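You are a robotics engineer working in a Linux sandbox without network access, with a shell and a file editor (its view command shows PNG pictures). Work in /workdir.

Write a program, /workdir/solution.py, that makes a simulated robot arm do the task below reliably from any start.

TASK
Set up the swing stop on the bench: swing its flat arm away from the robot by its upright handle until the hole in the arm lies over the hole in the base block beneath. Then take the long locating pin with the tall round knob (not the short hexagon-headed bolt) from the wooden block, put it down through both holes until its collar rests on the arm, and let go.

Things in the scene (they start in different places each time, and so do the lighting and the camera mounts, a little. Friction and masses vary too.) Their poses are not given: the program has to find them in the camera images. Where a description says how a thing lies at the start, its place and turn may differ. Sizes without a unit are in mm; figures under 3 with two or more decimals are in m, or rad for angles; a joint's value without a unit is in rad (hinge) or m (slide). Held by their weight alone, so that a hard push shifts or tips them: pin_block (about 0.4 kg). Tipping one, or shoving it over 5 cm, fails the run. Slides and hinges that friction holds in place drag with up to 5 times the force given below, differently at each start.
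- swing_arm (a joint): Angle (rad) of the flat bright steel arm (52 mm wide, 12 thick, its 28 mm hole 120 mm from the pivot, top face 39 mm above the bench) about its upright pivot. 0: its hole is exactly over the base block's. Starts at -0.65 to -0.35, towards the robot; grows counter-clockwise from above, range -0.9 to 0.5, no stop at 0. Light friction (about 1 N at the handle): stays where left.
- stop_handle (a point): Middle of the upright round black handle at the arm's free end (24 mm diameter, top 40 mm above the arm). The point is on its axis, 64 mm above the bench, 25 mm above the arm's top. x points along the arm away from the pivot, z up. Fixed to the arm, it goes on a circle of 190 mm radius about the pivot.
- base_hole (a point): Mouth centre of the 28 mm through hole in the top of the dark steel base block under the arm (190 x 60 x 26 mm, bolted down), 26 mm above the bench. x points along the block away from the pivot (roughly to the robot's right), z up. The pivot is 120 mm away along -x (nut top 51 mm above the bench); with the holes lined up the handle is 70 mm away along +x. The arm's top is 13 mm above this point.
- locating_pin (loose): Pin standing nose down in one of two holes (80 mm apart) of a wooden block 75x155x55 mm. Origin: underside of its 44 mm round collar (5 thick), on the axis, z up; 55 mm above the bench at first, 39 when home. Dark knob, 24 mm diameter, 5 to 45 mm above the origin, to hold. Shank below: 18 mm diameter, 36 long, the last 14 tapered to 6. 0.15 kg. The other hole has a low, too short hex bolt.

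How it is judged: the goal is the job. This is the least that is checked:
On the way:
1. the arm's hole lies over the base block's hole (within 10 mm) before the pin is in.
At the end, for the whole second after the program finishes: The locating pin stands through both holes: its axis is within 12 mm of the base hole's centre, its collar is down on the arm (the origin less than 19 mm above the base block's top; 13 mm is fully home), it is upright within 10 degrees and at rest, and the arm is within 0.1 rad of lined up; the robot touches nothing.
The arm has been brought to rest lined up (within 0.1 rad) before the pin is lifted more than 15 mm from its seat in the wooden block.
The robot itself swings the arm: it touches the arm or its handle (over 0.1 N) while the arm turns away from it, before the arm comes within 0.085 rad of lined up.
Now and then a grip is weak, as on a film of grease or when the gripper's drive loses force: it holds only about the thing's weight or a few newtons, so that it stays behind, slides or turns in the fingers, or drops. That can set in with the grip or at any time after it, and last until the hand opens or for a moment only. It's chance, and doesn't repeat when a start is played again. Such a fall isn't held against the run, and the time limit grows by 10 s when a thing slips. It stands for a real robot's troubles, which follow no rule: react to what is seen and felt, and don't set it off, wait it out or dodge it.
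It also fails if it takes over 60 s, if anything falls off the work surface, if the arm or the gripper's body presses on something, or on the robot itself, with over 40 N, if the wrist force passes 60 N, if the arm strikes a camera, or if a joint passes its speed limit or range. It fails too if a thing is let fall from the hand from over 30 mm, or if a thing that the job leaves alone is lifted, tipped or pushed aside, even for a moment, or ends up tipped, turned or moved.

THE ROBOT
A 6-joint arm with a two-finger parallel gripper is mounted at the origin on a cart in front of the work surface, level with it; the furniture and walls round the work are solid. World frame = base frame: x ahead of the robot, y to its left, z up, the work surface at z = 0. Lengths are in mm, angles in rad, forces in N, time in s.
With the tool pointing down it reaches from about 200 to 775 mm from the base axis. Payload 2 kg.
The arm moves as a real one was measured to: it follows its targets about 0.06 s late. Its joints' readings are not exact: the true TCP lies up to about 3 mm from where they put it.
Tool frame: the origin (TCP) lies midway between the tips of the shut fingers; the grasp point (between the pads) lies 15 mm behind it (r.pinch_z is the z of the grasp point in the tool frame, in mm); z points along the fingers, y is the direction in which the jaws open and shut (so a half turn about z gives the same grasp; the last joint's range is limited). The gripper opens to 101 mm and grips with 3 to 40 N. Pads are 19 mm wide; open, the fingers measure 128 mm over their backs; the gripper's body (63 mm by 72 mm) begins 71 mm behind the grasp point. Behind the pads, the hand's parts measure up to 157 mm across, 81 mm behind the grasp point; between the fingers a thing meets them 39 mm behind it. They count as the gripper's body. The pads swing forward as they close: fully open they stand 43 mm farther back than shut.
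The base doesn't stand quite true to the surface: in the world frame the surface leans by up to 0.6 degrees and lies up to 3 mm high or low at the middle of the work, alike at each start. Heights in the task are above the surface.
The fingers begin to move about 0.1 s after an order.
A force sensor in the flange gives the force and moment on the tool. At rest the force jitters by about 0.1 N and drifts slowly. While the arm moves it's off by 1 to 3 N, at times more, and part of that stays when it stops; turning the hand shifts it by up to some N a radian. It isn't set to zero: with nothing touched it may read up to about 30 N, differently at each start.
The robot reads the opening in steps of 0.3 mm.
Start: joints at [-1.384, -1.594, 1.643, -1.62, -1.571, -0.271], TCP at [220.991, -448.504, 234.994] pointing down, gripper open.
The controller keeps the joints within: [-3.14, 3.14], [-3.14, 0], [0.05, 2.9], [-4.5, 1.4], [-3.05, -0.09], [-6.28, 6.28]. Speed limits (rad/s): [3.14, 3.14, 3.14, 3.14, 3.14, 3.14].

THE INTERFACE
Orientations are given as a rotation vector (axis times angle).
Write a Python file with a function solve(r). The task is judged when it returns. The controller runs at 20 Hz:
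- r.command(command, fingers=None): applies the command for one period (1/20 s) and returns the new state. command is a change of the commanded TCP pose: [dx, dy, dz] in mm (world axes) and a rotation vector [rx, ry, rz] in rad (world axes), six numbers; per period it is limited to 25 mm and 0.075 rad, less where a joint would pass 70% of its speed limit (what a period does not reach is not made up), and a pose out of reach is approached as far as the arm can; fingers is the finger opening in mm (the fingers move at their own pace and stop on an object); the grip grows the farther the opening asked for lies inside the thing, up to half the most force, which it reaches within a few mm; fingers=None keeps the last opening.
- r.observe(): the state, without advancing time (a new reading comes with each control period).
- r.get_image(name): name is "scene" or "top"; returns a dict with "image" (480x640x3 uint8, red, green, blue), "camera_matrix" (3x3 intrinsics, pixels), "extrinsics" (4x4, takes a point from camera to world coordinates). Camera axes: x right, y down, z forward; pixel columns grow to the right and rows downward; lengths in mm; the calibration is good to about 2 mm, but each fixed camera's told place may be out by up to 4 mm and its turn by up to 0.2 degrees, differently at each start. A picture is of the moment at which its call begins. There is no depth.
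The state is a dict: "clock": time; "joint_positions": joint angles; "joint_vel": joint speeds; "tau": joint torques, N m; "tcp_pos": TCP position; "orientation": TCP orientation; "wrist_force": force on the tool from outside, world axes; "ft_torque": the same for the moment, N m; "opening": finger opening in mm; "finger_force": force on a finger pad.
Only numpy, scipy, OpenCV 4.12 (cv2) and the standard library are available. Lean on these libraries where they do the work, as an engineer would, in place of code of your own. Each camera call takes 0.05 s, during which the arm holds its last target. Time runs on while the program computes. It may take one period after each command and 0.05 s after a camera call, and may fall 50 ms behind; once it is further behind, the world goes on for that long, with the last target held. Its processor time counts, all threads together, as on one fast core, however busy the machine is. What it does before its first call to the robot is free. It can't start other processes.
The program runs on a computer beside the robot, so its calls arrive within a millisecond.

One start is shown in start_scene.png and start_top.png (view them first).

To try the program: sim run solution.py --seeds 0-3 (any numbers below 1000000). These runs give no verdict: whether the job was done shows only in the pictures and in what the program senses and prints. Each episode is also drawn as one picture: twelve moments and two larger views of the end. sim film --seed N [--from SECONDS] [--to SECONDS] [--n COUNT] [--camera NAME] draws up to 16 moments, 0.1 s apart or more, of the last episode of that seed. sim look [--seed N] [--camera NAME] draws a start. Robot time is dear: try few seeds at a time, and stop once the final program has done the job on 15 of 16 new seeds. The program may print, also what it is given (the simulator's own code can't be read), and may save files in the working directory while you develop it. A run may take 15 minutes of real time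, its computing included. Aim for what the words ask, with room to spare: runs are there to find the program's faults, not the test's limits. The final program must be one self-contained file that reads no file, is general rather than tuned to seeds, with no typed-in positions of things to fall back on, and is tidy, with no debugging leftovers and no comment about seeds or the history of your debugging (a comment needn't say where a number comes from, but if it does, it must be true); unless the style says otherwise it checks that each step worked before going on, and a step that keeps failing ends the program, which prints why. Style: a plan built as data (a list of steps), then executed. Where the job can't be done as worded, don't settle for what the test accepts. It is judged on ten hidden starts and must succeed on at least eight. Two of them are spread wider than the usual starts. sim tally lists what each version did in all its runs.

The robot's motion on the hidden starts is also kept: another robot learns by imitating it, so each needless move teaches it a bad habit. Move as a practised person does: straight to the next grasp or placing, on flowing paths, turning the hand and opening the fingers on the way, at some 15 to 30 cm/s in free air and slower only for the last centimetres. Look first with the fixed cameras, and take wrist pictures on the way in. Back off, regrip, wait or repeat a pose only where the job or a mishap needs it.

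View /workdir/start_scene.png

View /workdir/start_top.png

```bash
cd /workdir; ls -la; sim --help; nproc; python3 -V
```

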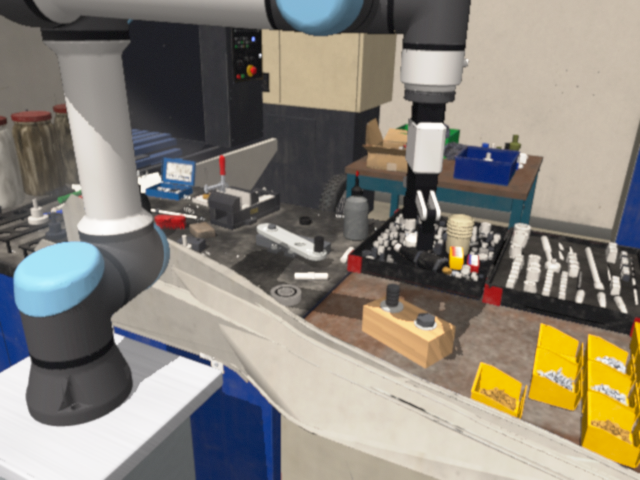

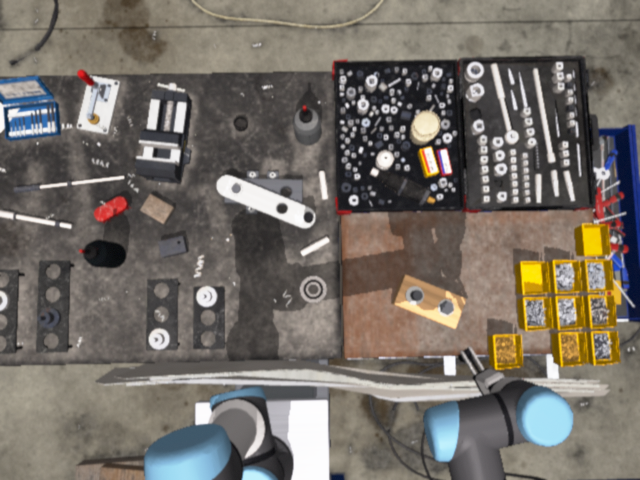

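```text
total 836
drwxr-xr-x  3 agent agent   4096 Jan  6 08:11 .
drwxr-xr-x 23 root  root    4096 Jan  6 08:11 ..
drwxr-xr-x  2 agent agent   4096 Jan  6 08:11 pics
-rw-r--r--  1 agent agent 399676 Jan  1  1970 start_scene.png
-rw-r--r--  1 agent agent 440407 Jan  1  1970 start_top.png
usage: sim [-h] {run,look,film,tally} ...

positional arguments:
  {run,look,film,tally}

options:
  -h, --help            show this help message and exit
4
Python 3.13.15
```

```bash
cd /workdir; sim run --help; sim look --help; sim film --help; ls pics; python3 -c "import cv2,scipy,numpy;print(cv2.__version__,scipy.__version__,numpy.__version__)"
cat > cap.py <<'E'
import numpy as np, pickle, time
def solve(r):
    s=r.observe(); print(s, r.pinch_z, [a for a in dir(r) if not a.startswith('_')])
    d={n:r.get_image(n) for n in ('scene','top')}
    for n in d: print(n,d[n]['camera_matrix'],d[n]['extrinsics'],d[n].keys())
    d['s']=s
    pickle.dump(d,open('data/cap_%d.pkl'%(time.time()*1000),'wb'))
E
mkdir -p data; sim run cap.py --seeds 0; ls data pics
```

```text
usage: sim run [-h] [--seeds SEEDS] [--film] program

positional arguments:
  program

options:
  -h, --help     show this help message and exit
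  --seeds SEEDS
  --film
usage: sim look [-h] [--seed SEED] [--camera CAMERA]

options:
  -h, --help       show this help message and exit
  --seed SEED
  --camera CAMERA
usage: sim film [-h] [--seed SEED] [--from START] [--to STOP] [--n N]
                [--camera CAMERA]

options:
  -h, --help       show this help message and exit
  --seed SEED
  --from START
  --to STOP
  --n N
  --camera CAMERA
4.12.0 1.16.1 2.3.5
seed 0: ran (1.4 s)
  peaks (forces smoothed over 0.04 s; joint_speed as a share of its limit): {'wrist_N': 0.03, 'joint_speed': 0.0}
  printed:
    {'clock': 0.0, 'joint_positions': array([-1.384296, -1.5939  ,  1.6434  , -1.6203  , -1.5708  , -0.271308]), 'joint_vel': array([ 0.00094459, -0.0001167 , -0.00118851, -0.00109485, -0.00109705,
            0.00013534]), 'tau': array([-2.23966283e-01, -2.12801119e+01, -2.25206318e+01, -2.43442451e+00,
           -6.35306548e-03,  1.15330891e-02]), 'tcp_pos': array([ 220.99298002, -448.50356219,  234.99386732]), 'orientation': array([ 2.66756036e+00, -1.65942565e+00, -3.45903002e-07]), 'wrist_force': array([  3.91546518,   7.34259702, -12.28718054]), 'ft_torque': array([ 0.22599962, -0.01558384,  0.0633764 ]), 'finger_force': 0.0, 'opening': 100.899} -15.0 ['IKError', 'command', 'get_image', 'observe', 'pinch_z']
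    scene [[525.16437834   0.         321.70421631]
     [  0.         525.16437834 240.99067477]
     [  0.           0.           1.        ]] [[ 4.48887481e-01 -3.51412142e-01  8.21589640e-01 -4.24245198e+02]
     [-8.92919799e-01 -1.40839844e-01  4.27619423e-01 -6.51649819e+02]
     [-3.45581007e-02 -9.25566661e-01 -3.77004102e-01  5.06702497e+02]
     [ 0.00000000e+00  0.00000000e+00  0.00000000e+00  1.00000000e+00]] dict_keys(['image', 'camera_matrix', 'extrinsics'])
    top [[568.45325949   0.         321.51424268]
     [  0.         568.45325949 239.90982556]
     [  0.           0.           1.        ]] [[ 4.09410803e-03 -9.93906023e-01  1.10154691e-01  3.86241305e+02]
     [-9.99969832e-01 -3.34196736e-03  7.01180335e-03 -1.44645003e+02]
     [-6.60094020e-03 -1.10180075e-01 -9.93889722e-01  1.38882631e+03]
     [ 0.00000000e+00  0.00000000e+00  0.00000000e+00  1.00000000e+00]] dict_keys(['image', 'camera_matrix', 'extrinsics'])
1 run
data:
cap_1799223115936.pkl

pics:
```

```bash
cd /workdir; sed -i '/print/d' cap.py; sed -i 's/^def solve(r):/def solve(r):\n    s=r.observe()/' cap.py; sim run cap.py --seeds 1-11 | tail -3; ls data; cat > view.py <<'E'
import pickle,glob,cv2,numpy as np
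fs=sorted(glob.glob('data/cap*.pkl'))
D=[pickle.load(open(f,'rb')) for f in fs]
for n in ('top','scene'):
    ims=[d[n]['image'][:,:,::-1] for d in D]
    cv2.imwrite(f'm_{n}.png',np.vstack([np.hstack(ims[i:i+3]) for i in range(0,12,3)]))
for d in D: print(d['top']['extrinsics'][:3,3].round(),d['scene']['extrinsics'][:3,3].round(),d['top']['camera_matrix'][0].round(1),d['s']['tcp_pos'].round())
E
python3 view.py
```

View /workdir/m_top.png

View /workdir/m_scene.png

```text
seed 11: ran (1.4 s)
  peaks (forces smoothed over 0.04 s; joint_speed as a share of its limit): {'wrist_N': 0.03, 'joint_speed': 0.0}
11 run
cap_1799223115936.pkl
cap_1799223130765.pkl
cap_1799223130849.pkl
cap_1799223130933.pkl
cap_1799223131714.pkl
cap_1799223136169.pkl
cap_1799223136323.pkl
cap_1799223136562.pkl
cap_1799223137407.pkl
cap_1799223140740.pkl
cap_1799223140783.pkl
cap_1799223141038.pkl
[ 386. -145. 1389.] [-424. -652.  507.] [568.5   0.  321.5] [ 221. -449.  235.]
[ 389. -156. 1386.] [-409. -634.  512.] [568.5   0.  321.5] [ 221. -449.  235.]
[ 388. -163. 1408.] [-419. -642.  521.] [568.5   0.  321.5] [ 221. -449.  235.]
[ 373. -163. 1412.] [-428. -654.  517.] [568.5   0.  321.5] [ 221. -449.  235.]
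[ 390. -158. 1383.] [-413. -631.  531.] [568.5   0.  321.5] [ 221. -449.  235.]
[ 364. -157. 1413.] [-418. -625.  509.] [568.5   0.  321.5] [ 221. -449.  235.]
[ 373. -176. 1412.] [-407. -626.  533.] [568.5   0.  321.5] [ 221. -449.  235.]
[ 390. -146. 1382.] [-438. -647.  505.] [568.5   0.  321.5] [ 221. -449.  235.]
[ 363. -150. 1403.] [-440. -634.  528.] [568.5   0.  321.5] [ 221. -449.  235.]
[ 376. -160. 1416.] [-437. -632.  506.] [568.5   0.  321.5] [ 221. -449.  235.]
[ 360. -163. 1409.] [-426. -621.  508.] [568.5   0.  321.5] [ 221. -449.  235.]
[ 366. -158. 1383.] [-437. -629.  529.] [568.5   0.  321.5] [ 221. -449.  235.]
```

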